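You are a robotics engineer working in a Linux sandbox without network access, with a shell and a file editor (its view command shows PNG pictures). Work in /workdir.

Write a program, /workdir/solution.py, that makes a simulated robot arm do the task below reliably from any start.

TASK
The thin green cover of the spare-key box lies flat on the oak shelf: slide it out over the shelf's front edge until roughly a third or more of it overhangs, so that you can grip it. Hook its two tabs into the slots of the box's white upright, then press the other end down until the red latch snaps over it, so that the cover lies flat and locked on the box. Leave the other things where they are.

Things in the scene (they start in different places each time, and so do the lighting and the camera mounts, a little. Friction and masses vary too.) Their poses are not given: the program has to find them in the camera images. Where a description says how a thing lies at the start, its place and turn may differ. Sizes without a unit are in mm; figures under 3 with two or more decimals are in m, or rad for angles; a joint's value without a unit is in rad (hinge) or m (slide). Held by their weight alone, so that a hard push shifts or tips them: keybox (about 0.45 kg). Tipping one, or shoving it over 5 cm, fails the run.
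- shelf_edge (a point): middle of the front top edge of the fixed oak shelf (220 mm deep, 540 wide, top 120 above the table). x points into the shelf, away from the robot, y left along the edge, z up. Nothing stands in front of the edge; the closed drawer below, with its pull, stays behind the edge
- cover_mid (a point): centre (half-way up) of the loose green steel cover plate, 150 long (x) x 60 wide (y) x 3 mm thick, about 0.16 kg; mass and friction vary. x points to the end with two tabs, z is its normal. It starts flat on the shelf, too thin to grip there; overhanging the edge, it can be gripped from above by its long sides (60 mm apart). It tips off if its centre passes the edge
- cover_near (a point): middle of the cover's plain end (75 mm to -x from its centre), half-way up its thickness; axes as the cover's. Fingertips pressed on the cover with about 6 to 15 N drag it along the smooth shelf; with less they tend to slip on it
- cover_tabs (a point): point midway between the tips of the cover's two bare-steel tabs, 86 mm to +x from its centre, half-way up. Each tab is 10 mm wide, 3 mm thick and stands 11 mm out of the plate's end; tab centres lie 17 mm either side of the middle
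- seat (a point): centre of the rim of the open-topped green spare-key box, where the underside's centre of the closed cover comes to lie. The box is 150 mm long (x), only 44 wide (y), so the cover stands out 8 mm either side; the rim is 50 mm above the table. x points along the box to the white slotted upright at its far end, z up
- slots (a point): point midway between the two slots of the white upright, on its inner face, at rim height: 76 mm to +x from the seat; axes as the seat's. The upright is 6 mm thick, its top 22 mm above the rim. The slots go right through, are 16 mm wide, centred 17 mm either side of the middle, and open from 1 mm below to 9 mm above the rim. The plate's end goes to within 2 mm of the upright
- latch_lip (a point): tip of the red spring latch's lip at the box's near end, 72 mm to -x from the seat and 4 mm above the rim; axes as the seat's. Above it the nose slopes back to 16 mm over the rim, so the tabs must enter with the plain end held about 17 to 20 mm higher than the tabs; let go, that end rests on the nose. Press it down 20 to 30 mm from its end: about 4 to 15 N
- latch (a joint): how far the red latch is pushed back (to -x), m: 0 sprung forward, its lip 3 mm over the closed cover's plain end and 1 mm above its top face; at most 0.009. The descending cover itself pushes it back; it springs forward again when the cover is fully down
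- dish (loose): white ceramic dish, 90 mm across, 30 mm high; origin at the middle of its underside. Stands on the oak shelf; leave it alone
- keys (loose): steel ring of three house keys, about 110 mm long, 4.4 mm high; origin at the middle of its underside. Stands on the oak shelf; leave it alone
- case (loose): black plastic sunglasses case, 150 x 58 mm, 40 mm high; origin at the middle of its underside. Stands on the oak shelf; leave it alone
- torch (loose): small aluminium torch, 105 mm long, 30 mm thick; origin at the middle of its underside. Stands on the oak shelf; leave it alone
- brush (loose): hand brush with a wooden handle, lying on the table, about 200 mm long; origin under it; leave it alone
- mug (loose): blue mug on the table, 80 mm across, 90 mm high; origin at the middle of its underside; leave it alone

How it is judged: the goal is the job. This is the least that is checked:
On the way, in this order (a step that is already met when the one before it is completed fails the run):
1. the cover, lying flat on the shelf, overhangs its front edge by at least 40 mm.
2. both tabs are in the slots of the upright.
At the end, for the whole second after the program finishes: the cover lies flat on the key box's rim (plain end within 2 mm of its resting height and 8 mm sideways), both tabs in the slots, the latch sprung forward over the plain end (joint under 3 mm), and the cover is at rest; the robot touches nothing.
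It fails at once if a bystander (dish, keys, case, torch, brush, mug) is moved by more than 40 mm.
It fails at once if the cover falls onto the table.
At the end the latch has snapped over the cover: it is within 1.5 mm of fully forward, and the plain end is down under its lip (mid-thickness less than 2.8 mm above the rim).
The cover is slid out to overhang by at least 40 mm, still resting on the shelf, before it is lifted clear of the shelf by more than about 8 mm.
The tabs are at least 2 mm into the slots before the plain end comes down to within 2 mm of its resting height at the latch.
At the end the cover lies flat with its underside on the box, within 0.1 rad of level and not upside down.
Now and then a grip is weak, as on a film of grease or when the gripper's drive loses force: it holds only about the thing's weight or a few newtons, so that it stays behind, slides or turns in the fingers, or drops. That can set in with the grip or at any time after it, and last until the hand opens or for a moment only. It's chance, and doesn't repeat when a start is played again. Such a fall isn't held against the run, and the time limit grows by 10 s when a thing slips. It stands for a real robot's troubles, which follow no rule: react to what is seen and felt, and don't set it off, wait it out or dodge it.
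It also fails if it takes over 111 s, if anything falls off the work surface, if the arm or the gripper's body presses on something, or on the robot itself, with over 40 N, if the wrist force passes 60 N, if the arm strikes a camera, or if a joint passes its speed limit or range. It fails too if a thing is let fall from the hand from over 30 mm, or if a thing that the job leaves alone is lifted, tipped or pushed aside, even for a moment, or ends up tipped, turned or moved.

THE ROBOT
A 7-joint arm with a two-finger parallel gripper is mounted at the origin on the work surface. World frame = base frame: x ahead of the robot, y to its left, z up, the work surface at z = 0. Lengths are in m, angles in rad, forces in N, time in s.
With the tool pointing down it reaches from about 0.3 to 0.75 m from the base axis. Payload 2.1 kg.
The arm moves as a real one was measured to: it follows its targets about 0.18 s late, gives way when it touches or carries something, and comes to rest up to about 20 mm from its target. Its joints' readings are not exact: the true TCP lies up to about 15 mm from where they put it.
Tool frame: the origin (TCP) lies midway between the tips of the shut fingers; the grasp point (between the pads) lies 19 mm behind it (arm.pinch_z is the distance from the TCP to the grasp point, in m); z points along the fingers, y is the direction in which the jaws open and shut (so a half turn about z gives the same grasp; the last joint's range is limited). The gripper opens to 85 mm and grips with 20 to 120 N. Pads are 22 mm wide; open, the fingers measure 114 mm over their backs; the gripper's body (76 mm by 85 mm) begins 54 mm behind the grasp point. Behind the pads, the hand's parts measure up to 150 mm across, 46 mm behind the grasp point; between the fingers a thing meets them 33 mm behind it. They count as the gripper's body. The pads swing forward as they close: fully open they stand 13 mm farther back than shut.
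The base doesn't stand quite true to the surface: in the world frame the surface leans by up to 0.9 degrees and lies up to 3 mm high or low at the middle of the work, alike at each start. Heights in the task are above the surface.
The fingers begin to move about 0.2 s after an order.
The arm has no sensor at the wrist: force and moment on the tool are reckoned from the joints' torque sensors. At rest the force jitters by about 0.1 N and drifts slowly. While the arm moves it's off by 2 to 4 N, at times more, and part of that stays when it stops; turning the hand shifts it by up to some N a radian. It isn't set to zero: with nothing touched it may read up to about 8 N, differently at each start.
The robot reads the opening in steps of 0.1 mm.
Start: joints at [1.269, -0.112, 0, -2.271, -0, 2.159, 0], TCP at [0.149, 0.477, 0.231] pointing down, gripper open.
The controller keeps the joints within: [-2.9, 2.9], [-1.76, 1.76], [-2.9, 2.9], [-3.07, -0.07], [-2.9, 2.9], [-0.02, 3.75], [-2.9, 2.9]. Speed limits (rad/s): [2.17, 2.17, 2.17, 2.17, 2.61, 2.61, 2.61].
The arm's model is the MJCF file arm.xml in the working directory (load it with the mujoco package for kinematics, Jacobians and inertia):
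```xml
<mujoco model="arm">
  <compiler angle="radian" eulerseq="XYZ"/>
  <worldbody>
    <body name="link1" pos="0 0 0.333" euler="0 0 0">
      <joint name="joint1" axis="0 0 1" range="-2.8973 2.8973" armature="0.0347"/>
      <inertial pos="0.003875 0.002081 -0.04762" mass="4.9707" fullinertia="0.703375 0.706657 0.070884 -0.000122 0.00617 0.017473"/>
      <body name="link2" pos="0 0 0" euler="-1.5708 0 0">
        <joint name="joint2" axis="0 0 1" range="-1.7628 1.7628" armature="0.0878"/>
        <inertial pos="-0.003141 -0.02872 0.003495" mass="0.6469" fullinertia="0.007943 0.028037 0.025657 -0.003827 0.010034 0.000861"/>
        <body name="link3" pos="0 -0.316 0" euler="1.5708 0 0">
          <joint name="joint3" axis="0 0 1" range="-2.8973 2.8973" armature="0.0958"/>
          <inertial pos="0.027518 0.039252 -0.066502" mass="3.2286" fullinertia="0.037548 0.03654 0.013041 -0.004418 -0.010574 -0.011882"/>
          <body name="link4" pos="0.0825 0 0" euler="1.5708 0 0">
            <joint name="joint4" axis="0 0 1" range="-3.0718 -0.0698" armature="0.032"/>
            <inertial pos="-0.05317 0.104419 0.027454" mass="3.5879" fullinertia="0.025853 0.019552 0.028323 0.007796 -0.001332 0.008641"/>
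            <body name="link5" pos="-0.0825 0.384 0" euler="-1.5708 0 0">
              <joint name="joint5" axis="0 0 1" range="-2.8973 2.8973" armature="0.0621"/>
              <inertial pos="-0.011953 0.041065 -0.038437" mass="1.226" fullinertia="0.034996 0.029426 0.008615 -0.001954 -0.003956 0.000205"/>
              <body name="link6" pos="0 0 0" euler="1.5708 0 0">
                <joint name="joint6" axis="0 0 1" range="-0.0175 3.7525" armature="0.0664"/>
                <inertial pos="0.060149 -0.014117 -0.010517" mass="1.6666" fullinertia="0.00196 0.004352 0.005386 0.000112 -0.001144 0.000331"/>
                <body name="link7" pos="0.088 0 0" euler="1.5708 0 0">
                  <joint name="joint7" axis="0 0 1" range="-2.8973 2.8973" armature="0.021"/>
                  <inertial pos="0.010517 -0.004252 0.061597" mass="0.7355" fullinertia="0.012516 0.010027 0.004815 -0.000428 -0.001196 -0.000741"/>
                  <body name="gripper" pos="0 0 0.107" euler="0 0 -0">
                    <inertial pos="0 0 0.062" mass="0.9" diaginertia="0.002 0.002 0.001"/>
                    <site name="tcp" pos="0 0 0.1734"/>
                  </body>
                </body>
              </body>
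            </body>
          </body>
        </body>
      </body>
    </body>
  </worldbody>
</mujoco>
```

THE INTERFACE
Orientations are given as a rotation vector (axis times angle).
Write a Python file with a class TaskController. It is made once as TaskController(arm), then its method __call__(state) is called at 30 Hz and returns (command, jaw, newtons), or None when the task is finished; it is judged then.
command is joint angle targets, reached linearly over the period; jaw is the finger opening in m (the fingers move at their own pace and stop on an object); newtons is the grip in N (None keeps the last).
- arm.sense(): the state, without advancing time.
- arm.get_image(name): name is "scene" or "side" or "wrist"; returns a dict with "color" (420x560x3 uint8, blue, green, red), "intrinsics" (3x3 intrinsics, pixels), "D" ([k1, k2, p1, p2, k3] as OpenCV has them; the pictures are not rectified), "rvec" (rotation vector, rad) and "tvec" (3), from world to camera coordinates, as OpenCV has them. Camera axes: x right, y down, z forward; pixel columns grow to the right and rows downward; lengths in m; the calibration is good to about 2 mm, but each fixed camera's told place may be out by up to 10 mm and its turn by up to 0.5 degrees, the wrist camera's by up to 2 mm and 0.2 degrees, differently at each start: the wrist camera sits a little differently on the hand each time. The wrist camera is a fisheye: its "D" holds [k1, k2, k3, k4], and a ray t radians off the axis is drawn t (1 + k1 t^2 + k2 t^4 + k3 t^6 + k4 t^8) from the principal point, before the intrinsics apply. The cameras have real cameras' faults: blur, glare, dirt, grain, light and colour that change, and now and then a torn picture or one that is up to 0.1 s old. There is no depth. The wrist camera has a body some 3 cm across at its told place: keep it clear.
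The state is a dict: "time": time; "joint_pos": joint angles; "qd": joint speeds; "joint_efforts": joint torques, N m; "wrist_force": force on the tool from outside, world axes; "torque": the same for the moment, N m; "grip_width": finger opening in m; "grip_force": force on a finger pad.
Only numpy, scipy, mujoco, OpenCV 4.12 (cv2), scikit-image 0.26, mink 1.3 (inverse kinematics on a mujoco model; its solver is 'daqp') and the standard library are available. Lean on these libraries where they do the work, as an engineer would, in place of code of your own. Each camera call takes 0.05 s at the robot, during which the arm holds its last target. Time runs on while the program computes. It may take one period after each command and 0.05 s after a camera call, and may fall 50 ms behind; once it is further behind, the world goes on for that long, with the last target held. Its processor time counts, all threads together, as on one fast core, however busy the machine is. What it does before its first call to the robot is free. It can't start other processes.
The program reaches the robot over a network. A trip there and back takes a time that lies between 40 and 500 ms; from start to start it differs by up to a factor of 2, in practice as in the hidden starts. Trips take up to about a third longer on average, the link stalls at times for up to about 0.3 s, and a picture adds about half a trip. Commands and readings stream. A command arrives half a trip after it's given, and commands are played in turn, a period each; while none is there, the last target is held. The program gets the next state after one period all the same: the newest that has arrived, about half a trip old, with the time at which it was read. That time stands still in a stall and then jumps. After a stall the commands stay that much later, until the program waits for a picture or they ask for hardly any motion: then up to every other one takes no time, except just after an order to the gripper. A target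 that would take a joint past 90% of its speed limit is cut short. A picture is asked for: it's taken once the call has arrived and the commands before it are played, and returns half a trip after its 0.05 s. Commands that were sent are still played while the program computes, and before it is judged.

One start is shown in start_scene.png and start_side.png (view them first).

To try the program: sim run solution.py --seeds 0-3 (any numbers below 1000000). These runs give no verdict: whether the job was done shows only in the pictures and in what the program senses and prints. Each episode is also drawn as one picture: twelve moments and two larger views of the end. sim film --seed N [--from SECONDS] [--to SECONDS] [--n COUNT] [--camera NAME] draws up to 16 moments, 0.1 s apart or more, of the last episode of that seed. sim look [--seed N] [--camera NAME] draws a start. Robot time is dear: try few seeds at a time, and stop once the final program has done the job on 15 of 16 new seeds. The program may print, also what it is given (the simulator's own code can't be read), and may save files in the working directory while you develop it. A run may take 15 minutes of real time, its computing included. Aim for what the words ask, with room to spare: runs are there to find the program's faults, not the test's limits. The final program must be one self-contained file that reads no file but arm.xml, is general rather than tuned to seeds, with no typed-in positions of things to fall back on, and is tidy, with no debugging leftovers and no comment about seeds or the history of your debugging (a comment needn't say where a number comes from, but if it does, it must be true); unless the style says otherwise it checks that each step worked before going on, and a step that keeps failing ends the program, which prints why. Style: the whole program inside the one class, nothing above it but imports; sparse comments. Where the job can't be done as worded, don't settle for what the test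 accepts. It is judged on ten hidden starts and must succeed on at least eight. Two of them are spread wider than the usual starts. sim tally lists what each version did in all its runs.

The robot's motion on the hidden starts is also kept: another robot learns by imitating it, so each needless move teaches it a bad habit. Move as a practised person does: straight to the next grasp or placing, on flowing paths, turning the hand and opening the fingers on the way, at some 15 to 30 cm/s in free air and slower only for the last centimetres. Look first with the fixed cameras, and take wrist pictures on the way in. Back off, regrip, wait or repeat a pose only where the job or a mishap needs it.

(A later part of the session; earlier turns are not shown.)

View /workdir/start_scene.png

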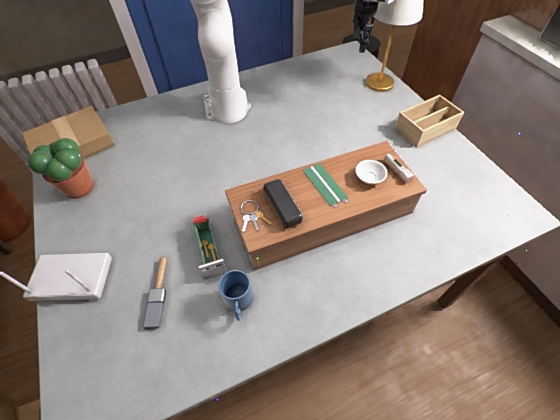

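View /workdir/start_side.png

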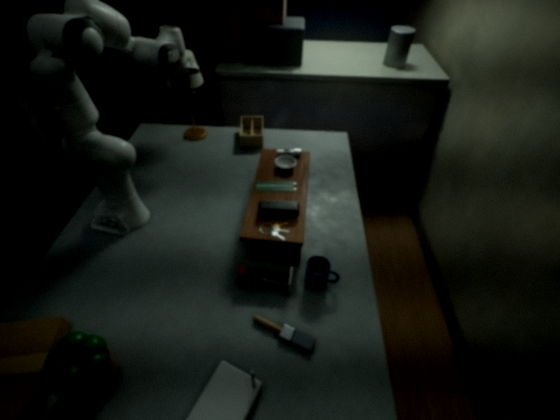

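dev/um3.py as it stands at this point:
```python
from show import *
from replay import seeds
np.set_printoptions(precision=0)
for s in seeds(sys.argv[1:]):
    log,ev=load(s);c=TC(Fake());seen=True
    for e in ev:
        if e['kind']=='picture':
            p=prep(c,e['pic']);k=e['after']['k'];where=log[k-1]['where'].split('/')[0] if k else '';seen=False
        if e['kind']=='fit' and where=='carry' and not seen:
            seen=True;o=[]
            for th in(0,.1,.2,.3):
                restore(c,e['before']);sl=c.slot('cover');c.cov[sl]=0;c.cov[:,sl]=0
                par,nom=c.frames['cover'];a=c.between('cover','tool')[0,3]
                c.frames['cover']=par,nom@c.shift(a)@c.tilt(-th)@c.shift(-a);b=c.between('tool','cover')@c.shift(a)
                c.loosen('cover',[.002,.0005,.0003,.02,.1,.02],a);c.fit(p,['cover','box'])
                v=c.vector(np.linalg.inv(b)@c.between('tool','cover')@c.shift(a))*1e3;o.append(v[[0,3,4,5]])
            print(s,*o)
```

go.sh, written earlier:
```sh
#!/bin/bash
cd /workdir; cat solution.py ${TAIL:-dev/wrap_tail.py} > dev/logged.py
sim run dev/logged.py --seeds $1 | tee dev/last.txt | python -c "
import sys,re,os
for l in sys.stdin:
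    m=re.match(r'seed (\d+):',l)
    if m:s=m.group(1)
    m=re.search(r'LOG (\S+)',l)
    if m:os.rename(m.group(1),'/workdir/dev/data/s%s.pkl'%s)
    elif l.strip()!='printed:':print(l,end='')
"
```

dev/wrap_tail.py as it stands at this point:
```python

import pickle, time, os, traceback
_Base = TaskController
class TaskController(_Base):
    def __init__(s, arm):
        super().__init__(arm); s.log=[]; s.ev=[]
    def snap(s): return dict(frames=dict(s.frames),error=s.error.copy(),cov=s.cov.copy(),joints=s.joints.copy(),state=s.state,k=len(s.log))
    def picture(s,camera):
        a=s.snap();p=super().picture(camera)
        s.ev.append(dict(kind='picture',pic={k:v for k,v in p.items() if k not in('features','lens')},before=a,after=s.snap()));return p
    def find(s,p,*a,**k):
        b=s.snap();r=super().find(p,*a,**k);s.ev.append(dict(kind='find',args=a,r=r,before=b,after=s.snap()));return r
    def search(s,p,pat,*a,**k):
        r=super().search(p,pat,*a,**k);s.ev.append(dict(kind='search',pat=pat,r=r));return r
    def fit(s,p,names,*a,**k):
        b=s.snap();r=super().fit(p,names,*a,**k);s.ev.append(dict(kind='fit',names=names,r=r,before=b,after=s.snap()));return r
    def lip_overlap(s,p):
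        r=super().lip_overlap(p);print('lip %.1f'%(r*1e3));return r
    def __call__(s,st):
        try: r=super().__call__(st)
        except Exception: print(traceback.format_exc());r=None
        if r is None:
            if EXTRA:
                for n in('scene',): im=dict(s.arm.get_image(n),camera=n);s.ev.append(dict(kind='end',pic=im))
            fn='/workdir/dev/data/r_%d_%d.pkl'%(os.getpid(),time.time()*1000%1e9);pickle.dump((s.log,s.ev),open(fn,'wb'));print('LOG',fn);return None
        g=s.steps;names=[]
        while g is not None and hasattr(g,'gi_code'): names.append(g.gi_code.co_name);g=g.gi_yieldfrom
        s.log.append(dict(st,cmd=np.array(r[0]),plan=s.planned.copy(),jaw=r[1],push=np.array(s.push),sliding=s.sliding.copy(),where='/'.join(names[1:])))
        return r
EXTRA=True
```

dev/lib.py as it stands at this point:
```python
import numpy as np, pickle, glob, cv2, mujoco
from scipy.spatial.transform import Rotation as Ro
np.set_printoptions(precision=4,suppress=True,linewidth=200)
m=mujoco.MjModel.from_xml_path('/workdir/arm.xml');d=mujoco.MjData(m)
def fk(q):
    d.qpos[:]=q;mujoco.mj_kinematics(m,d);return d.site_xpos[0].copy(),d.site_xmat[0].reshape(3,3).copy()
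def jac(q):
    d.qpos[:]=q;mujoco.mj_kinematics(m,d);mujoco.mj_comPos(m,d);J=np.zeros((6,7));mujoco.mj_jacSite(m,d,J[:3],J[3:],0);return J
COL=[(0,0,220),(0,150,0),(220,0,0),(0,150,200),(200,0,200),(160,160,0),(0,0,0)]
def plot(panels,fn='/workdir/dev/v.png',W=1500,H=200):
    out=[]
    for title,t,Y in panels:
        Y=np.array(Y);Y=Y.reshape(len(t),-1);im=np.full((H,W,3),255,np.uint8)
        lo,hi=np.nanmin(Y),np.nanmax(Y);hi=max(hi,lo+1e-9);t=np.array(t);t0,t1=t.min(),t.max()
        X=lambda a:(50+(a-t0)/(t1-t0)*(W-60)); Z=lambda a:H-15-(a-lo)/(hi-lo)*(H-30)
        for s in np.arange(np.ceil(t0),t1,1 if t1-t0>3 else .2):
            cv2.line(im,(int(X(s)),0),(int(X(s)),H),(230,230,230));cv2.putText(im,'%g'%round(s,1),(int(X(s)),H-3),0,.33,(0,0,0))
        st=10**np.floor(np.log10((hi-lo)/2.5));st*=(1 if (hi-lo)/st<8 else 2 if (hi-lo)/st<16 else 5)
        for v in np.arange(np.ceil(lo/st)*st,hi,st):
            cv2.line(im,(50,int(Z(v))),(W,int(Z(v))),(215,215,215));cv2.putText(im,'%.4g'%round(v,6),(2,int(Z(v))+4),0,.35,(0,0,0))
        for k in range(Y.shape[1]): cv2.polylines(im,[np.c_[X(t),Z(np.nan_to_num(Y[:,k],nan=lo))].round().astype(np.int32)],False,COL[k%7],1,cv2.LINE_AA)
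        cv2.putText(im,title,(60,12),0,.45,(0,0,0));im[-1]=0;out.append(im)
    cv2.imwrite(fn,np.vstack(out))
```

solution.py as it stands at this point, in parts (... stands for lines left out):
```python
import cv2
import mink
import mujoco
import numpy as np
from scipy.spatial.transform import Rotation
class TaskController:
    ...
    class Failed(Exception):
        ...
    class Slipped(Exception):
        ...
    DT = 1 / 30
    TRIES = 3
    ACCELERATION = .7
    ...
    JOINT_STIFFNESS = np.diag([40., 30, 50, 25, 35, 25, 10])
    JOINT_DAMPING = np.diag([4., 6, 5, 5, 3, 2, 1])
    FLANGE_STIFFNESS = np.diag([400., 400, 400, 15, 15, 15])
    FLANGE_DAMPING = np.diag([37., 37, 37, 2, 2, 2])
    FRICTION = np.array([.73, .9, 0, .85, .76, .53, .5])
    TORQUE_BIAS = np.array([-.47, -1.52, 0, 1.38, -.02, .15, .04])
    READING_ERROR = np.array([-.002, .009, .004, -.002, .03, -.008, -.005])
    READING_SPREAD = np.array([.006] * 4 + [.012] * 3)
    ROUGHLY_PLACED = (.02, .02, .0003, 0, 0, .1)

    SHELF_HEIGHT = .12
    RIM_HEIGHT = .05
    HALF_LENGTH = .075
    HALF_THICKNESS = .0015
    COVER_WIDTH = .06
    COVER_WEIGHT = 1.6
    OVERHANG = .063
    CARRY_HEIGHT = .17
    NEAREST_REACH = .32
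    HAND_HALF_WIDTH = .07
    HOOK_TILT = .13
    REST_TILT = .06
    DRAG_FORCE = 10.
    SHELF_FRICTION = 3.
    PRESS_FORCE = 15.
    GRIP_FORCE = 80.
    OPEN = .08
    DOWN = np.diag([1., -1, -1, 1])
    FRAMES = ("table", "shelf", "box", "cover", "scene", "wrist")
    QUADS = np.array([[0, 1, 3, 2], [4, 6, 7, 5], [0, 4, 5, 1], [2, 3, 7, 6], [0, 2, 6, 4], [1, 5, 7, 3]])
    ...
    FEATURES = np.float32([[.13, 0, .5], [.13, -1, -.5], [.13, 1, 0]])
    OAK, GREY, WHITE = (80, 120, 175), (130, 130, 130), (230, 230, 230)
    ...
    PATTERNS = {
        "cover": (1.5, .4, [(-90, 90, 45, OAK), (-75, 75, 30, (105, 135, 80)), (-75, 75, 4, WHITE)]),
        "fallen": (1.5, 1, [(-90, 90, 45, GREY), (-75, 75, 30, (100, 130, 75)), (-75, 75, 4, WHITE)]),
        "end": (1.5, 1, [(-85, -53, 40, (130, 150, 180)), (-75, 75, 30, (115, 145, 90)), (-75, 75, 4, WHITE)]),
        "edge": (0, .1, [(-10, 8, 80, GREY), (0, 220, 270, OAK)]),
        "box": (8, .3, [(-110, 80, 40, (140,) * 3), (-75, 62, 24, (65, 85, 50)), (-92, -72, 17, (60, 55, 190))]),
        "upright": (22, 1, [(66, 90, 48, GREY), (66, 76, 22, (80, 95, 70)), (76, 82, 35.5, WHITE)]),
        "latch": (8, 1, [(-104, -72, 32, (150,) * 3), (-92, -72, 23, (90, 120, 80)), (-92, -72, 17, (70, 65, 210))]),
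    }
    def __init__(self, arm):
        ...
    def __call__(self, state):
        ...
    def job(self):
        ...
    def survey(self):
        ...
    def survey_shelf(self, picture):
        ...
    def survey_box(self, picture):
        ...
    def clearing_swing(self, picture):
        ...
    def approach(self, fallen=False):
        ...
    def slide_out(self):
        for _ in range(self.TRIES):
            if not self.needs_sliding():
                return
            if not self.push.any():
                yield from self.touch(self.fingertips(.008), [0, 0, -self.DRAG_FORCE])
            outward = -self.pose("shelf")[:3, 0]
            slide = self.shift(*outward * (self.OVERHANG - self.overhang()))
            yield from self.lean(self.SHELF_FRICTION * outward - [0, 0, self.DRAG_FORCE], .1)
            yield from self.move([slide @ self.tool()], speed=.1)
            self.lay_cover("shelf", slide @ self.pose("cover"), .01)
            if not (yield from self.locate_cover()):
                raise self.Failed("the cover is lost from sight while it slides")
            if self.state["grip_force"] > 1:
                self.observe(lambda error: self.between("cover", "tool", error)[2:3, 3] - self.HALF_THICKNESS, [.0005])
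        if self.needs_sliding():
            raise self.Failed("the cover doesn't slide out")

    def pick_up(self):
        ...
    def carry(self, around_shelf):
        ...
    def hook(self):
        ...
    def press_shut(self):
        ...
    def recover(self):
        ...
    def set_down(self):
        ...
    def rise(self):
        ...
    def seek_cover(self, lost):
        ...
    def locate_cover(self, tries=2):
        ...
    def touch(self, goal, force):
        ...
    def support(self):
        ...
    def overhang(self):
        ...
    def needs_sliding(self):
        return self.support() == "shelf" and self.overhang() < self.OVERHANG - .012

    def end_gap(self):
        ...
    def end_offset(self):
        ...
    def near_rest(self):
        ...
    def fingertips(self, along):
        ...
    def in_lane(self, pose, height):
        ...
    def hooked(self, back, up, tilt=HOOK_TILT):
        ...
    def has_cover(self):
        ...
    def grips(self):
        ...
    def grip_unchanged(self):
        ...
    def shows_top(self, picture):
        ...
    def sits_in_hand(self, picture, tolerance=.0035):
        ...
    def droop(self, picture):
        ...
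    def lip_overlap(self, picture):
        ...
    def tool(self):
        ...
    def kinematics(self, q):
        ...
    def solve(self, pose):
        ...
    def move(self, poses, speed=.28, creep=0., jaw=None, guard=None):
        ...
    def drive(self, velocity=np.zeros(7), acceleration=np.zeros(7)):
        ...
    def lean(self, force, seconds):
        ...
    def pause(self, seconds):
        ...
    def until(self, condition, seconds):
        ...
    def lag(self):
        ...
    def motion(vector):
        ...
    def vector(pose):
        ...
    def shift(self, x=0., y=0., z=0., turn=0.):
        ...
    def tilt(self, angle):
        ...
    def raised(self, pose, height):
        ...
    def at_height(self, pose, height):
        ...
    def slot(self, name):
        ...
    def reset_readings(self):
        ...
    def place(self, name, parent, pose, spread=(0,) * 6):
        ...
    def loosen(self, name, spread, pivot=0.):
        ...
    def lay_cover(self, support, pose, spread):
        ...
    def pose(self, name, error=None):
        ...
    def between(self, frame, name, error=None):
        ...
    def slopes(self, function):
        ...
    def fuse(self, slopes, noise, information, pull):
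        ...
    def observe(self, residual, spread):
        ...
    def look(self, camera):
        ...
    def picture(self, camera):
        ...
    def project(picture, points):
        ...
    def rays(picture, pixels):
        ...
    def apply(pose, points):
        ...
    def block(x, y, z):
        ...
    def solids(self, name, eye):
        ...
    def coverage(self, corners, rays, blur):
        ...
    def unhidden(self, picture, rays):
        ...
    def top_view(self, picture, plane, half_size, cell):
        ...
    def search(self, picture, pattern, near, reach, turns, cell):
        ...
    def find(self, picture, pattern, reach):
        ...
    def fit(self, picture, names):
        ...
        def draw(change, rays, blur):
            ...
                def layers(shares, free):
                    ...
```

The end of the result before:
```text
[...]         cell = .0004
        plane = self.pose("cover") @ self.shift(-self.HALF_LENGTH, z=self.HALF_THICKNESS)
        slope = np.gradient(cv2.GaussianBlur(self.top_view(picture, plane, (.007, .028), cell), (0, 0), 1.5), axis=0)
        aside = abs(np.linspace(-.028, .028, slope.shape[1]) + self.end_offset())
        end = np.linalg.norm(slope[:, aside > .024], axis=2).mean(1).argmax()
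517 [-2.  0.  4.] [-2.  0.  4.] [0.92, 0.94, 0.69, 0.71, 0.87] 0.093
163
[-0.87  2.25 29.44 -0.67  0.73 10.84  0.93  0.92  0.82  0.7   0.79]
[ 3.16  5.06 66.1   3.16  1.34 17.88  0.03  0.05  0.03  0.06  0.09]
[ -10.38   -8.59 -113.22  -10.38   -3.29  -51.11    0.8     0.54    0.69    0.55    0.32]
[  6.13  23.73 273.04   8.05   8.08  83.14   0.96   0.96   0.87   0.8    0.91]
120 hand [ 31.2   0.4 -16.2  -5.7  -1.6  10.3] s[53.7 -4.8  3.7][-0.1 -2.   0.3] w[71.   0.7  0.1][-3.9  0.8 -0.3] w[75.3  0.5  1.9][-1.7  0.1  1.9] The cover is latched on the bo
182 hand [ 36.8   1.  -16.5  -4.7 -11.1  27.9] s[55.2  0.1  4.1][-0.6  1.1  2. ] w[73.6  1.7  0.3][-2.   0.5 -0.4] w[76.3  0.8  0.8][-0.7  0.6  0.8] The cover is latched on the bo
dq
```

```bash
cd /workdir; python - <<'E'
s=open('solution.py').read()
def rep(a,b):
    global s
    assert s.count(a)==1,a
    s=s.replace(a,b)
rep("    OVERHANG = .063\n","    LEAST_OVERHANG = .051\n    TIPPING_MARGIN = .012\n")
rep("self.overhang() < self.OVERHANG - .012","self.overhang() < self.LEAST_OVERHANG")
rep("(self.OVERHANG - self.overhang())","(self.between(\"shelf\", \"cover\")[0, 3] - self.TIPPING_MARGIN)")
open('solution.py','w').write(s)
E
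sed -n 470,900p solution.py | head -150; sim run solution.py --seeds 700-703
```

```text
        aside = abs(np.linspace(-.028, .028, slope.shape[1]) + self.end_offset())
        end = np.linalg.norm(slope[:, aside > .024], axis=2).mean(1).argmax()
        lip = slope[:, (aside > .006) & (aside < .014), 1].mean(1).argmin()
        return (lip - end) * cell

    # ---- motion ----

    def tool(self):
        """Where the tool is meant to be."""
        return self.kinematics(self.planned + self.error[-7:])

    def kinematics(self, q):
        self.data.qpos[:] = q
        mujoco.mj_kinematics(self.model, self.data)
        pose = np.eye(4)
        pose[:3, :3] = self.data.site_xmat[0].reshape(3, 3)
        pose[:3, 3] = self.data.site_xpos[0]
        return pose

    def solve(self, pose):
        self.reach.set_target(mink.SE3.from_matrix(pose))
        for _ in range(3):
            self.ik.integrate_inplace(mink.solve_ik(self.ik, [self.reach, self.elbow], 1., "daqp", 1e-6), 1.)
        return self.ik.q - self.error[-7:]

    def move(self, poses, speed=.28, creep=0., jaw=None, guard=None):
        """Follows the Bezier curve with these control poses, slowly over the last `creep` metres.

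        A jaw opening is ordered early, so that the fingers start to move on arrival.
        The move is broken off as soon as `guard`, a check of the grip, fails.
        """
        start = self.tool()
        points = np.array([np.r_[pose[:3, 3], cv2.Rodrigues(pose[:3, :3] @ start[:3, :3].T)[0].ravel()]
                           for pose in [start] + poses])
        u = np.linspace(0, 1, 300)[:, None]
        curve = points[:, None]
        while len(curve) > 1:
            curve = curve[:-1] * (1 - u) + curve[1:] * u
        curve = curve[0]
        step = np.linalg.norm(np.diff(curve, axis=0) * [1, 1, 1, .15, .15, .15], axis=1) + 1e-8
        done = np.cumsum(step) - step / 2
        left = step.sum() - done
        pace = np.minimum(speed, np.sqrt(2 * self.ACCELERATION * np.minimum(done, left)))
        if creep:
            pace = np.minimum(pace, np.sqrt(.03 ** 2 + 2 * self.ACCELERATION * np.maximum(left - creep, 0)))
        times = np.r_[0, np.cumsum(step / pace)]
        window = np.hanning(9) / np.hanning(9).sum()
        ticks = np.arange(-6, times[-1] / self.DT + 8) * self.DT
        path = np.column_stack([np.convolve(np.interp(ticks, times, axis), window, "valid") for axis in curve.T])

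        self.ik.update(self.planned + self.error[-7:])
        self.elbow.set_target(self.ik.q)
        turn = start @ self.shift(*-start[:3, :3].T @ start[:3, 3])
        plan = [self.planned]
        for k in range(1, len(path) + 1):
            while len(plan) < k + 4:
                plan.append(self.solve(self.motion(path[min(len(plan) - 1, len(path) - 1)]) @ turn))
            heading = plan[k + 3] - plan[k]
            self.sliding = np.clip(self.sliding + np.clip(heading / .001, -.5, .5), -1, 1)
            self.planned = plan[k]
            if jaw is not None and k > len(path) - 6:
                self.jaw = jaw
            if guard and not guard():
                raise self.Slipped("the grip has given way")
            yield self.drive((plan[k + 1] - plan[k - 1]) / (2 * self.DT),
                             (plan[k + 1] - 2 * plan[k] + plan[k - 1]) / self.DT ** 2)

    def drive(self, velocity=np.zeros(7), acceleration=np.zeros(7)):
        """The target whose spring torque keeps the arm on its plan and exerts `push` at the tool."""
        tcp = self.kinematics(self.planned)[:3, 3]
        mujoco.mj_comPos(self.model, self.data)
        flange, tip = np.zeros((6, 7)), np.zeros((3, 7))
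        hand = self.model.body("gripper").id
        mujoco.mj_jacBody(self.model, self.data, flange[:3], flange[3:], hand)
        mujoco.mj_jac(self.model, self.data, tip, None, tcp, hand)
        self.data.qvel[:], self.data.qacc[:] = 0, acceleration
        moving, still = np.zeros(7), np.zeros(7)
        mujoco.mj_comVel(self.model, self.data)
        mujoco.mj_rne(self.model, self.data, 1, moving)
        mujoco.mj_rne(self.model, self.data, 0, still)
        stiffness = self.JOINT_STIFFNESS + flange.T @ self.FLANGE_STIFFNESS @ flange
        damping = self.JOINT_DAMPING + flange.T @ self.FLANGE_DAMPING @ flange
        losses = damping @ velocity + self.FRICTION * self.sliding + self.TORQUE_BIAS
        torque = moving - still + losses + tip.T @ self.push
        self.command = self.planned + np.linalg.solve(stiffness, torque)
        return self.command

    def lean(self, force, seconds):
        for push in np.linspace(self.push, force, round(seconds / self.DT) + 1)[1:]:
            self.push = push
            yield self.drive()

    def pause(self, seconds):
        for _ in range(round(seconds / self.DT)):
            yield self.command

    def until(self, condition, seconds):
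        deadline = self.state["time"] + self.lag() + seconds
        while not condition() and self.state["time"] < deadline:
            yield self.command

    def lag(self):
        """Time until a command shows in the readings, judged by how long pictures take."""
        return float(np.median(self.delays))

    # ---- poses and their estimation ----

    @staticmethod
    def motion(vector):
        pose = np.eye(4)
        pose[:3, :3] = cv2.Rodrigues(np.array(vector[3:], float))[0]
        pose[:3, 3] = vector[:3]
        return pose

    @staticmethod
    def vector(pose):
        return np.r_[pose[:3, 3], Rotation.from_matrix(pose[:3, :3]).as_rotvec()]

    def shift(self, x=0., y=0., z=0., turn=0.):
        return self.motion([x, y, z, 0, 0, turn])

    def tilt(self, angle):
        return self.motion([0, 0, 0, 0, angle, 0])

    def raised(self, pose, height):
        return self.shift(z=height) @ pose

    def at_height(self, pose, height):
        return self.raised(pose, height - pose[2, 3])

    def slot(self, name):
        first = 6 * self.FRAMES.index(name)
        return slice(first, first + 6)

    def reset_readings(self):
        """What was learnt about the joint readings' errors in one place doesn't hold in another."""
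        self.error[-7:] = self.READING_ERROR
        self.cov[-7:] = self.cov[:, -7:] = 0
        self.cov[-7:, -7:] = np.diag(self.READING_SPREAD ** 2)

    def place(self, name, parent, pose, spread=(0,) * 6):
        self.frames[name] = parent, pose
        slot = self.slot(name)
        self.error[slot] = self.cov[slot] = self.cov[:, slot] = 0
        self.loosen(name, spread)

    def loosen(self, name, spread, pivot=0.):
        """Adds uncertainty to a pose; its turns are about the point `pivot` on its x axis."""
        lever = np.eye(6)
        lever[1, 5], lever[2, 4] = -pivot, pivot
seed 700: ran (22.49 s, 1.51 s of it while the program computed)
  peaks (forces smoothed over 0.04 s; joint_speed as a share of its limit): {'wrist_N': 14.12, 'joint_speed': 0.43}
  printed:
    The cover is latched on the box.
seed 701: ran (21.72 s, 1.5 s of it while the program computed)
  peaks (forces smoothed over 0.04 s; joint_speed as a share of its limit): {'wrist_N': 14.72, 'joint_speed': 0.39}
  printed:
    The cover is latched on the box.
seed 702: ran (21.89 s, 1.5 s of it while the program computed)
  peaks (forces smoothed over 0.04 s; joint_speed as a share of its limit): {'wrist_N': 14.49, 'joint_speed': 0.41}
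  printed:
    The cover is latched on the box.
seed 703: ran (22.16 s, 1.5 s of it while the program computed)
  peaks (forces smoothed over 0.04 s; joint_speed as a share of its limit): {'wrist_N': 13.62, 'joint_speed': 0.48}
  printed:
    The cover is latched on the box.
seed 700 drawn, picture: /workdir/pics/film_45_700.png
seed 701 drawn, picture: /workdir/pics/film_45_701.png
seed 702 drawn, picture: /workdir/pics/film_45_702.png
seed 703 drawn, picture: /workdir/pics/film_45_703.png
4 run
```

View /workdir/pics/film_45_700.png

```bash
cd /workdir; sim run solution.py --seeds 704-707 | grep -v "drawn\|printed"
```

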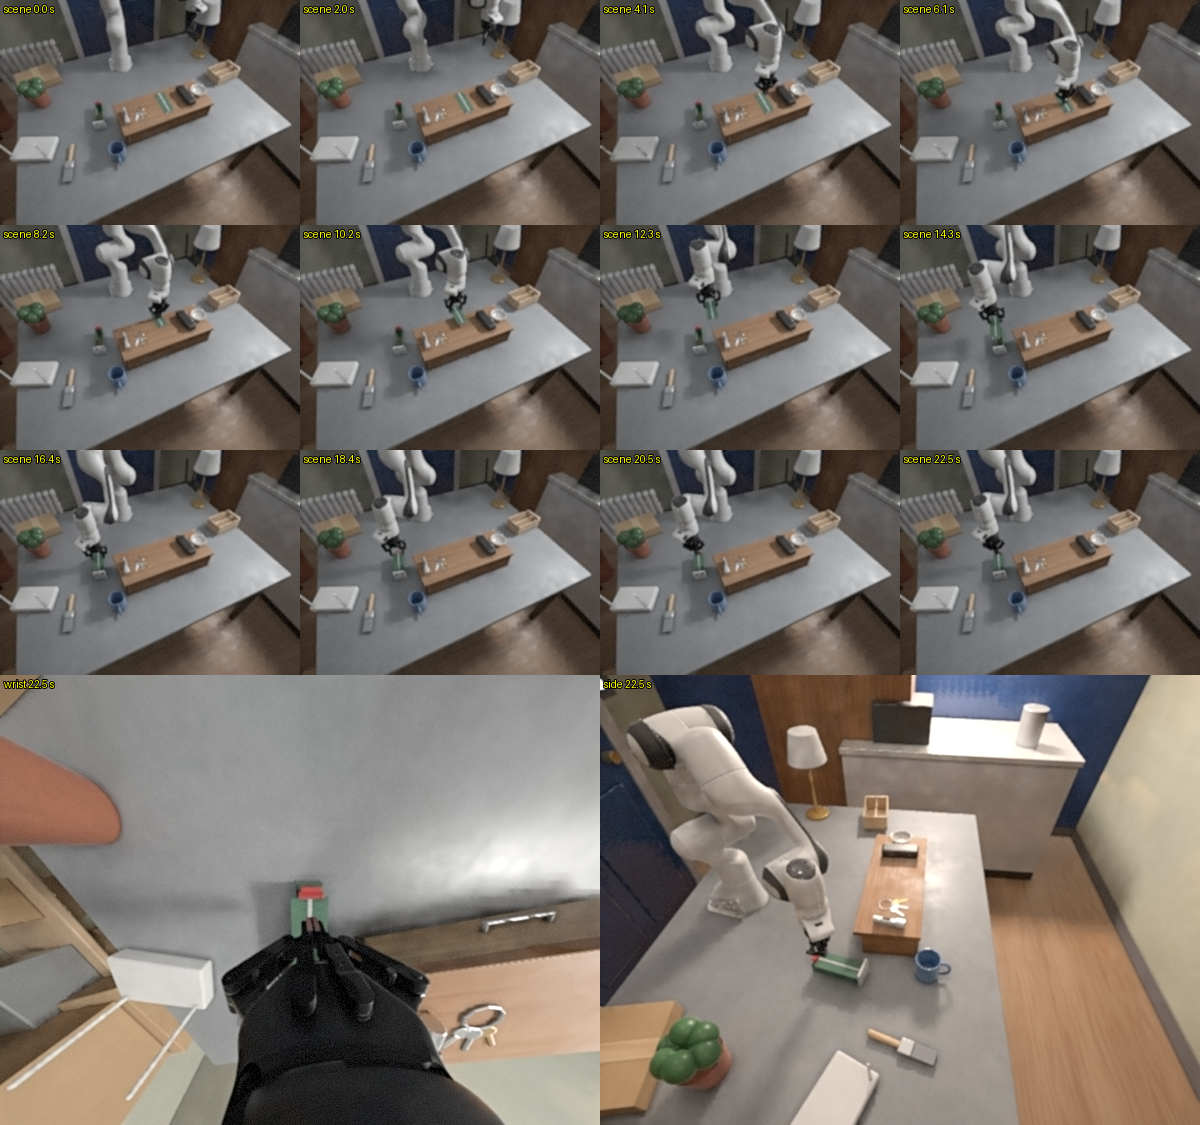

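```text
seed 704: ran (21.84 s, 1.53 s of it while the program computed)
  peaks (forces smoothed over 0.04 s; joint_speed as a share of its limit): {'wrist_N': 14.52, 'joint_speed': 0.47}
    The cover is latched on the box.
seed 705: ran (21.66 s, 1.47 s of it while the program computed)
  peaks (forces smoothed over 0.04 s; joint_speed as a share of its limit): {'wrist_N': 15.06, 'joint_speed': 0.45}
    The cover is latched on the box.
seed 706: ran (23.85 s, 1.6 s of it while the program computed)
  peaks (forces smoothed over 0.04 s; joint_speed as a share of its limit): {'wrist_N': 14.2, 'joint_speed': 0.41}
    The cover is latched on the box.
seed 707: ran (26.31 s, 1.59 s of it while the program computed)
  peaks (forces smoothed over 0.04 s; joint_speed as a share of its limit): {'wrist_N': 14.03, 'joint_speed': 0.39}
    Gripping again: the grip has given way
    The cover is latched on the box.
4 run
```

```bash
cd /workdir; sim run solution.py --seeds 708-711 | grep -v "drawn\|printed"
```

```text
seed 708: ran (22.52 s, 1.49 s of it while the program computed)
  peaks (forces smoothed over 0.04 s; joint_speed as a share of its limit): {'wrist_N': 14.53, 'joint_speed': 0.46}
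    The cover is latched on the box.
seed 709: ran (23.61 s, 1.5 s of it while the program computed)
  peaks (forces smoothed over 0.04 s; joint_speed as a share of its limit): {'wrist_N': 14.24, 'joint_speed': 0.44}
    The cover is latched on the box.
seed 710: ran (49.06 s, 2.08 s of it while the program computed)
  peaks (forces smoothed over 0.04 s; joint_speed as a share of its limit): {'wrist_N': 13.94, 'joint_speed': 0.46}
    Gripping again: the grip has given way
    Gripping again: the cover droops
    The cover is latched on the box.
seed 711: ran (21.49 s, 1.56 s of it while the program computed)
  peaks (forces smoothed over 0.04 s; joint_speed as a share of its limit): {'wrist_N': 14.07, 'joint_speed': 0.39}
    The cover is latched on the box.
4 run
```

```bash
cd /workdir; sim film --seed 710 --from 9 --to 42 --n 16 --camera wrist; sim film --seed 710 --from 9 --to 42 --n 16 --camera side; ls pics/film_*_710.png
```

```text
picture: /workdir/pics/part_8_710.png
picture: /workdir/pics/part_9_710.png
pics/film_53_710.png
```

View /workdir/pics/part_8_710.png

View /workdir/pics/part_9_710.png

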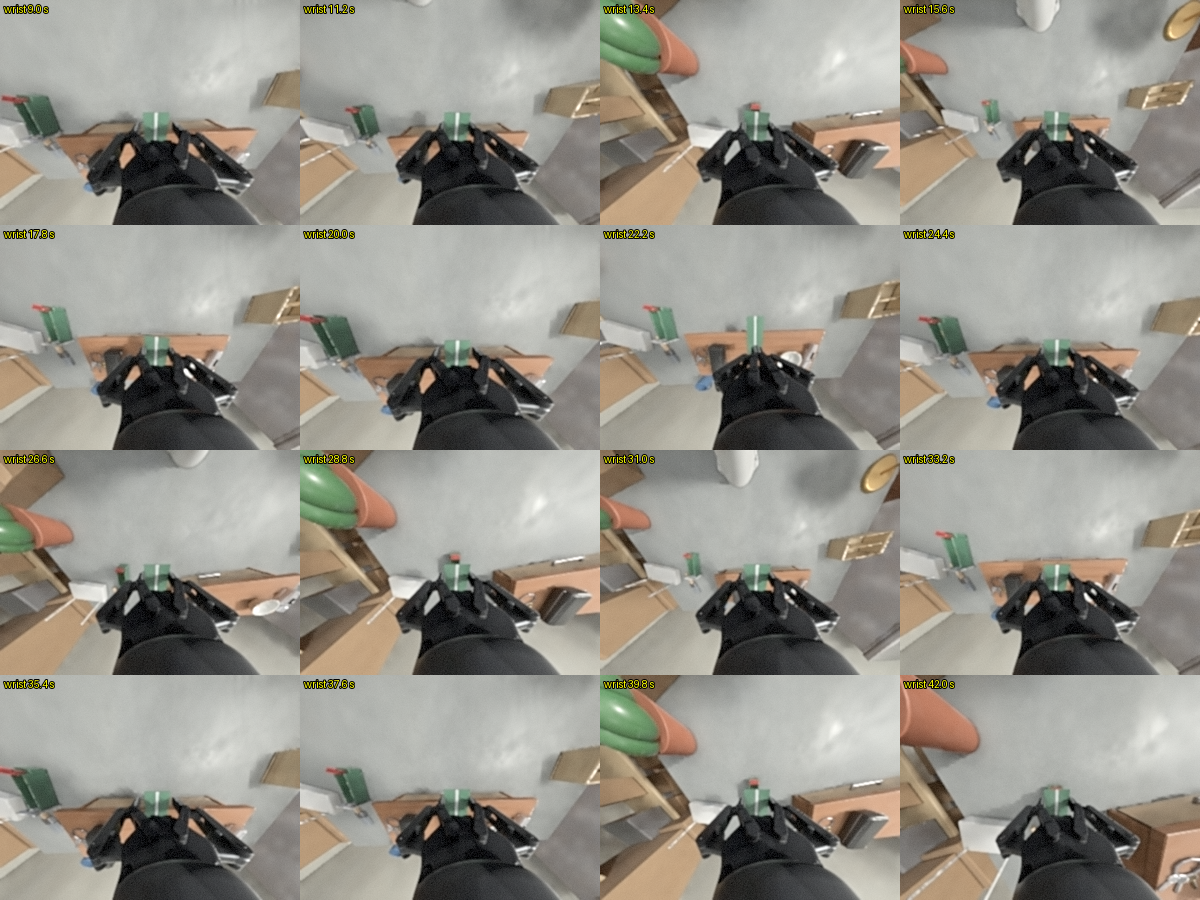

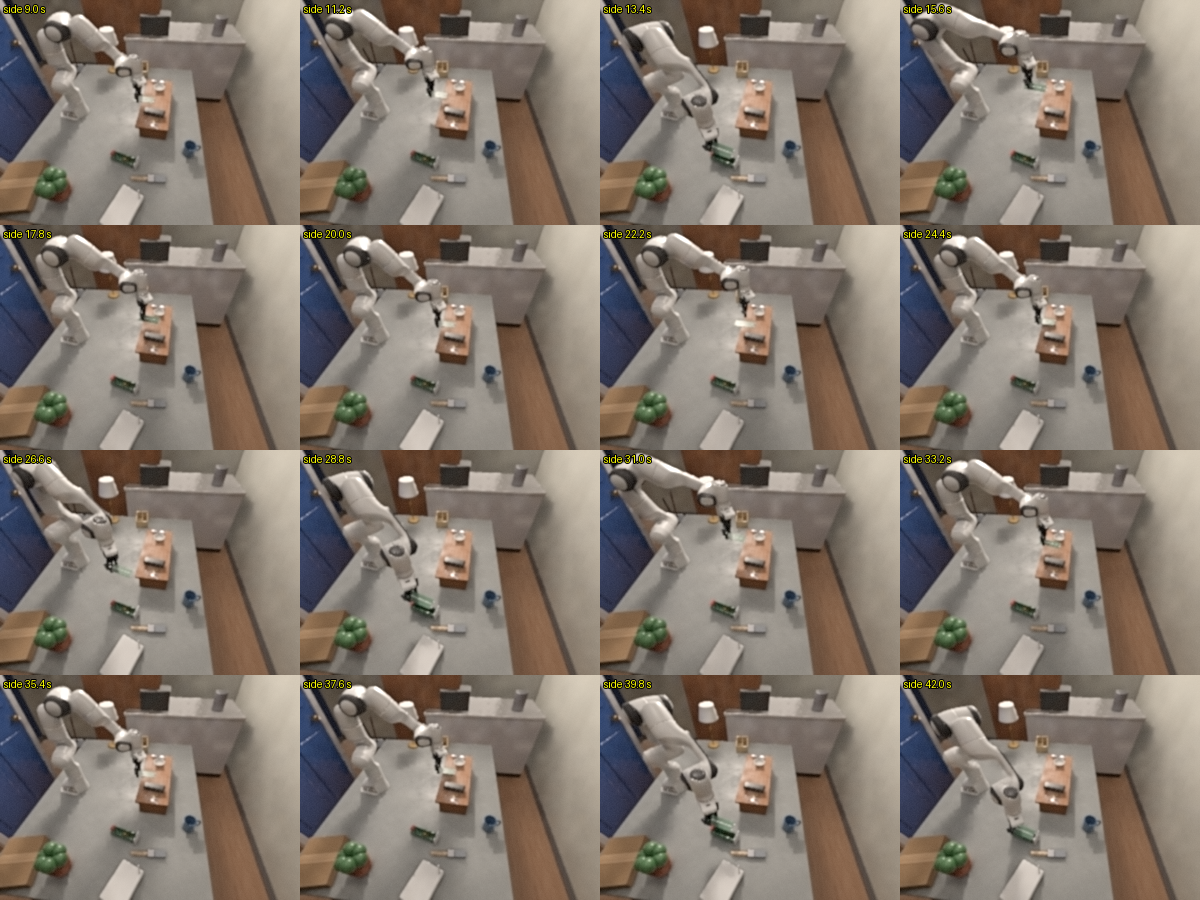

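```bash
cd /workdir; python - <<'E'
s=open('dev/wrap_tail.py').read()
s=s.replace("    def __call__(s,st):","    def droop(s,p):\n        r=super().droop(p);print('droop %.3f'%r);return r\n    def __call__(s,st):",1)
open('dev/wrap_tail.py','w').write(s)
E
dev/go.sh 710; cd dev; export OMP_NUM_THREADS=1; python show.py 710 | grep -A8 "pick_up\|carry"; python um3.py 710 120 182 517 138 157 168 190 513 21 24
```

View /workdir/dev/w.png

```text
seed 710: ran (22.75 s, 1.47 s of it while the program computed)
  peaks (forces smoothed over 0.04 s; joint_speed as a share of its limit): {'wrist_N': 13.79, 'joint_speed': 0.41}
    droop 0.003
    lip 2.8
    The cover is latched on the box.
seed 710 drawn, picture: /workdir/pics/film_54_710.png
1 run
t=10.3 wrist pick_up/look/pause track [ 0.4  0.3 -0.3 -1.4  0.7 -0.5]
      search end 0.93
      fit ['cover'] None [ 36.7   0.  -17.4  -0.5  -2.    0.4] -> [ 37.5   1.2 -16.8  -6.2 -10.3  32.9] 
t=13.4 wrist carry/look/pause track [-1.2  0.4 -0.5 -1.2 -1.1 -0.8]
      search end 0.73
      search latch 0.88
      find ['cover'] True [ 66.7  -4.8 102.7 -21.1 -17.9   9. ] -> [ 59.8  -4.8  97.6 -15.1  -4.8   6.3] 
      fit ['cover', 'box'] None [ 59.8  -4.8  97.6 -15.1  -4.8   6.3] -> [ 58.7  -5.   99.2 -16.3 -15.3   2.7] 
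      fit ['cover', 'box'] None [ 59.8  -4.8  97.6 -15.1  -4.8   6.3] -> [ 58.5  -5.1  98.9 -14.2 -12.5   2.1] 
t=15.2 scene hook/look/pause track [-0.1 -0.7 -0.5  0.6  0.  -0.6]
      fit ['cover', 'box'] None [ 57.9   0.7   3.5   0.6 130.    0.6] -> [ 57.4   3.3   3.8  -4.4 134.5  16.2] 
t=16.9 wrist hook/look/pause track [ 0.5  0.6 -0.4 -1.3 -0.1 -2.7]
710 [ 0. -3. -4.  1.] [ 0. -6. 86.  1.] [  1.  -9. 172.   0.] [  1. -13. 259.  -0.]
120 [  1.  -2. -41.  -4.] [ 1. -4. 48. -4.] [  1.  -5. 143.  -4.] [  1.  -8. 213.  -5.]
182 [-0. -0. 27.  5.] [ -0.  -3. 121.   4.] [  0.  -6. 212.   4.] [  0.  -9. 303.   3.]
517 [  1.   0. -13.   4.] [ 1. -1. 76.  3.] [  1.  -2. 158.   2.] [  1.  -4. 241.   2.]
138 [ 0.  2. 18. -2.] [  1.   0. 103.  -3.] [  1.  -2. 183.  -5.] [  1.  -4. 260.  -7.]
157 [ 1.  2. -0.  2.] [ 1. -0. 88.  1.] [  1.  -4. 171.  -0.] [  1.  -8. 257.  -0.]
168 [-0. -3. 32.  2.] [ -0.  -5. 119.   1.] [ -0.  -7. 209.   1.] [  0.  -8. 287.  -0.]
190 [-0.  5. 59.  7.] [ -0.   2. 141.   5.] [ -0.  -1. 218.   3.] [  0.  -4. 286.   0.]
513 [ 0.  2. 24.  5.] [  1.  -1. 104.   4.] [  1.  -4. 182.   2.] [  1.  -8. 260.   1.]
21 [-0.  4. 26.  5.] [  0.   2. 111.   3.] [  0.   1. 204.   3.] [  1.  -1. 288.   1.]
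24 [-0. -6.  3. -3.] [-0. -8. 94. -3.] [  0. -10. 183.  -3.] [  0. -11. 267.  -3.]
```

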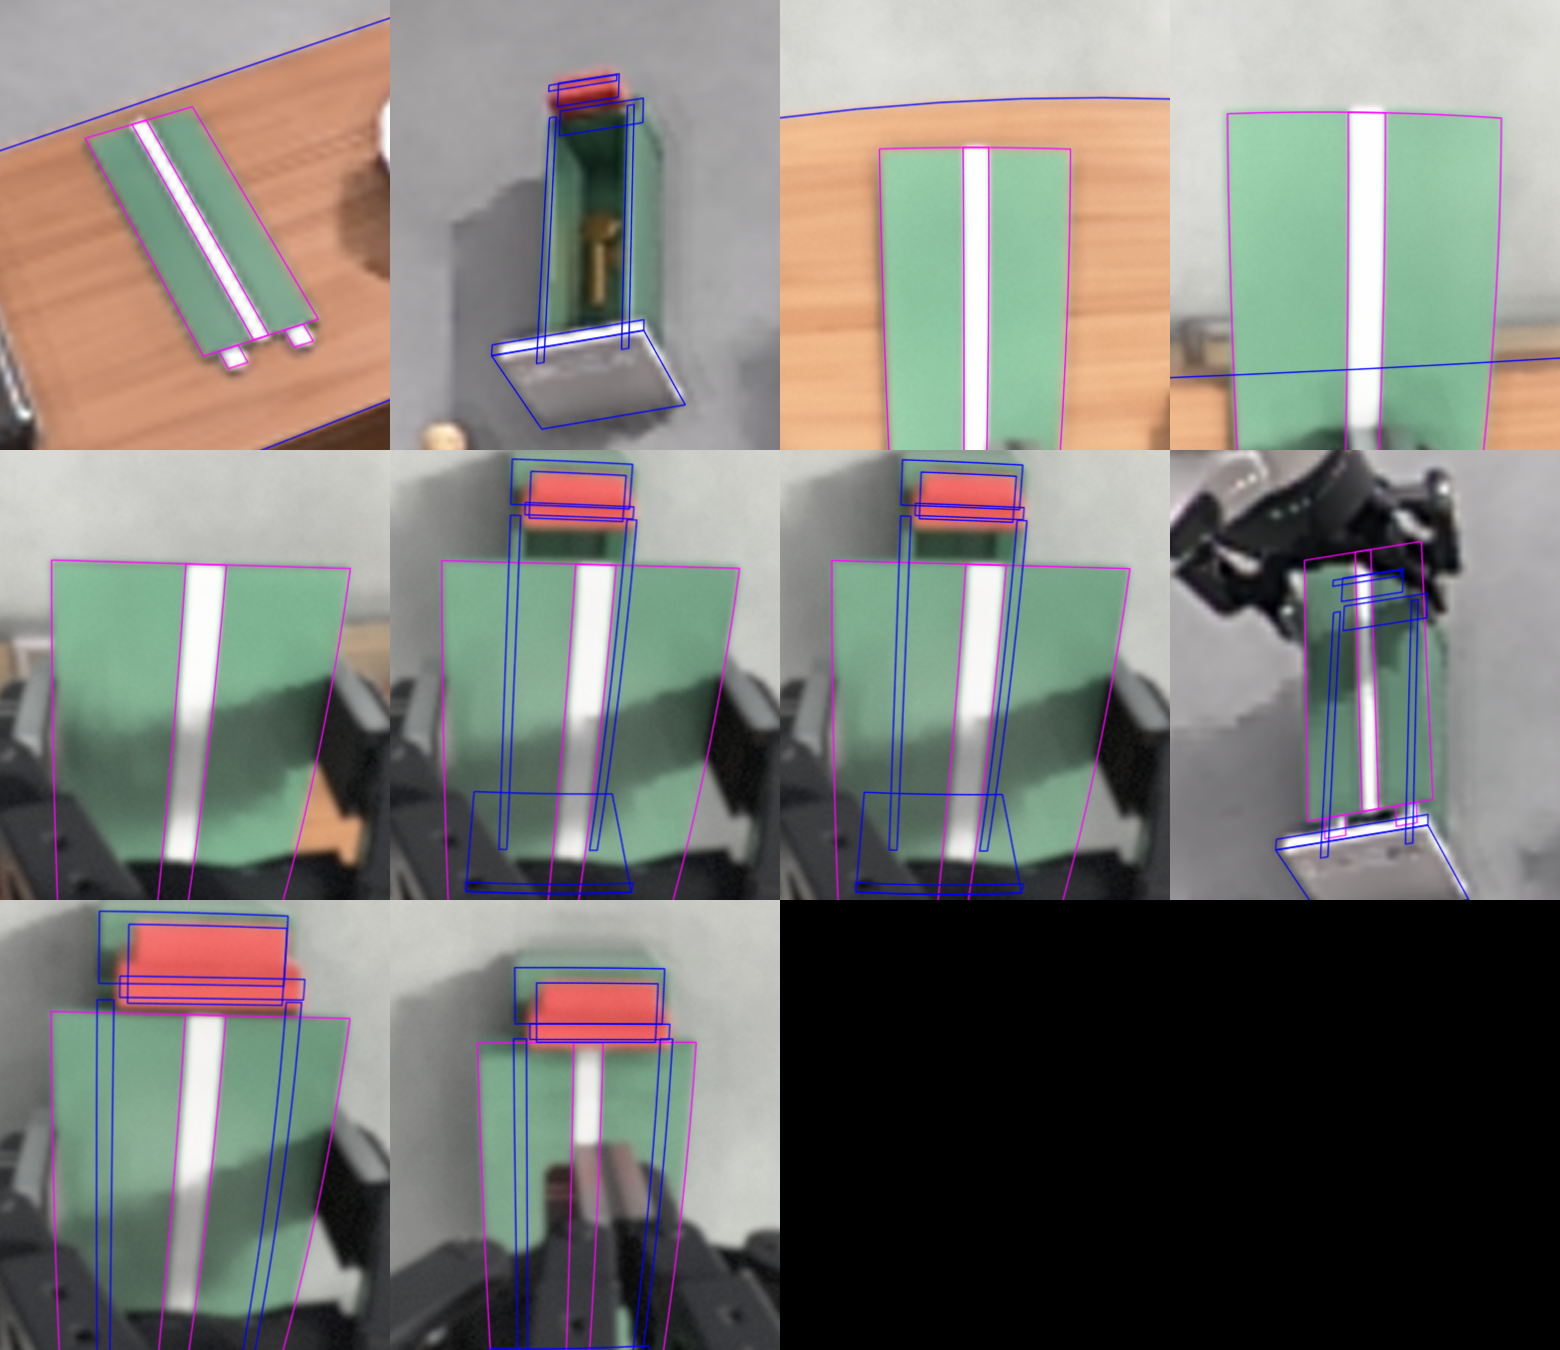

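```bash
cd /workdir; sim run solution.py --seeds 712-715 | grep -v "drawn\|printed"; sim tally | tail -8; python - <<'E'
import cv2,glob,numpy as np,re
L=[]
for s in range(700,716):
    f=sorted(glob.glob('/workdir/pics/film_*_%d.png'%s),key=lambda f:int(f.split('_')[1]))[0];im=cv2.imread(f)
    a=cv2.resize(im[868:948,275:345],(210,240),interpolation=cv2.INTER_CUBIC);b=cv2.resize(im[880:1030,770:940],(272,240),interpolation=cv2.INTER_CUBIC)
    cv2.putText(a,str(s),(3,20),0,.7,(0,255,255),2);L.append(np.hstack([a,b]))
cv2.imwrite('/workdir/dev/v.png',np.vstack([np.hstack(L[i:i+4]) for i in range(0,16,4)]))
E
```

View /workdir/dev/v.png

```text
seed 712: ran (22.4 s, 1.59 s of it while the program computed)
  peaks (forces smoothed over 0.04 s; joint_speed as a share of its limit): {'wrist_N': 13.72, 'joint_speed': 0.44}
    The cover is latched on the box.
seed 713: ran (21.87 s, 1.62 s of it while the program computed)
  peaks (forces smoothed over 0.04 s; joint_speed as a share of its limit): {'wrist_N': 14.25, 'joint_speed': 0.47}
    The cover is latched on the box.
seed 714: ran (23.8 s, 1.53 s of it while the program computed)
  peaks (forces smoothed over 0.04 s; joint_speed as a share of its limit): {'wrist_N': 14.19, 'joint_speed': 0.39}
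    The cover is latched on the box.
seed 715: ran (23.09 s, 1.52 s of it while the program computed)
  peaks (forces smoothed over 0.04 s; joint_speed as a share of its limit): {'wrist_N': 14.56, 'joint_speed': 0.45}
    The cover is latched on the box.
4 run
version 7, dev/logged.py: 8 runs, on seeds 105,119-120,128,130,135,143,146; peak wrist force 22 N, highest fall 1 mm, largest shift of a thing to be left alone 0 mm
version 8, dev/logged.py: 3 runs, on seeds 20-22; peak wrist force 27 N, highest fall 7 mm, largest shift of a thing to be left alone 50 mm
version 9, dev/logged.py: 3 runs, on seeds 21,23-24; peak wrist force 70 N, highest fall 54 mm, largest shift of a thing to be left alone 0 mm
version 10, dev/logged.py: 4 runs, on seeds 157,168,190,513; peak wrist force 16 N, highest fall 0 mm, largest shift of a thing to be left alone 0 mm
version 11, dev/logged.py: 3 runs, on seeds 120,138,517; peak wrist force 18 N, highest fall 0 mm, largest shift of a thing to be left alone 0 mm
version 12, dev/logged.py: 2 runs, on seeds 120,182; peak wrist force 14 N, highest fall 0 mm, largest shift of a thing to be left alone 0 mm
version 13, solution.py as it stands: 16 runs, on seeds 700-715; peak wrist force 15 N, highest fall 1 mm, largest shift of a thing to be left alone 0 mm
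version 14, dev/logged.py: 1 runs, on seeds 710; peak wrist force 14 N, highest fall 0 mm, largest shift of a thing to be left alone 0 mm
```

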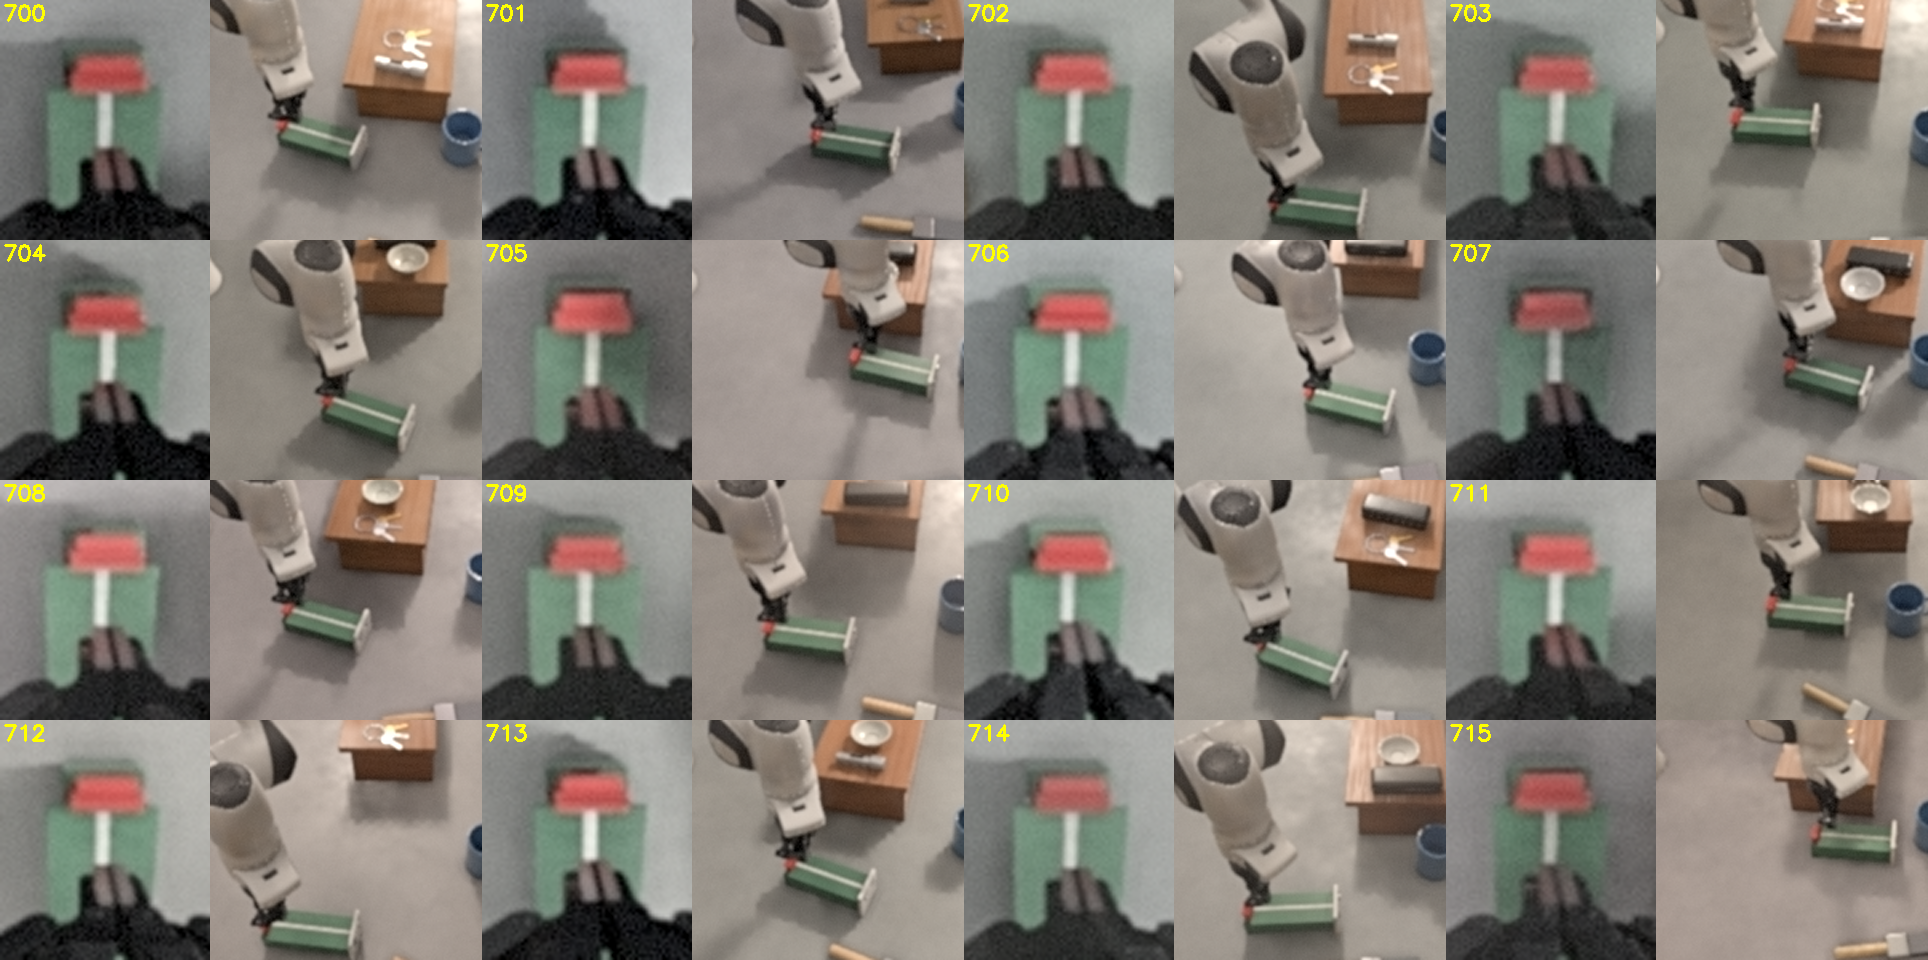

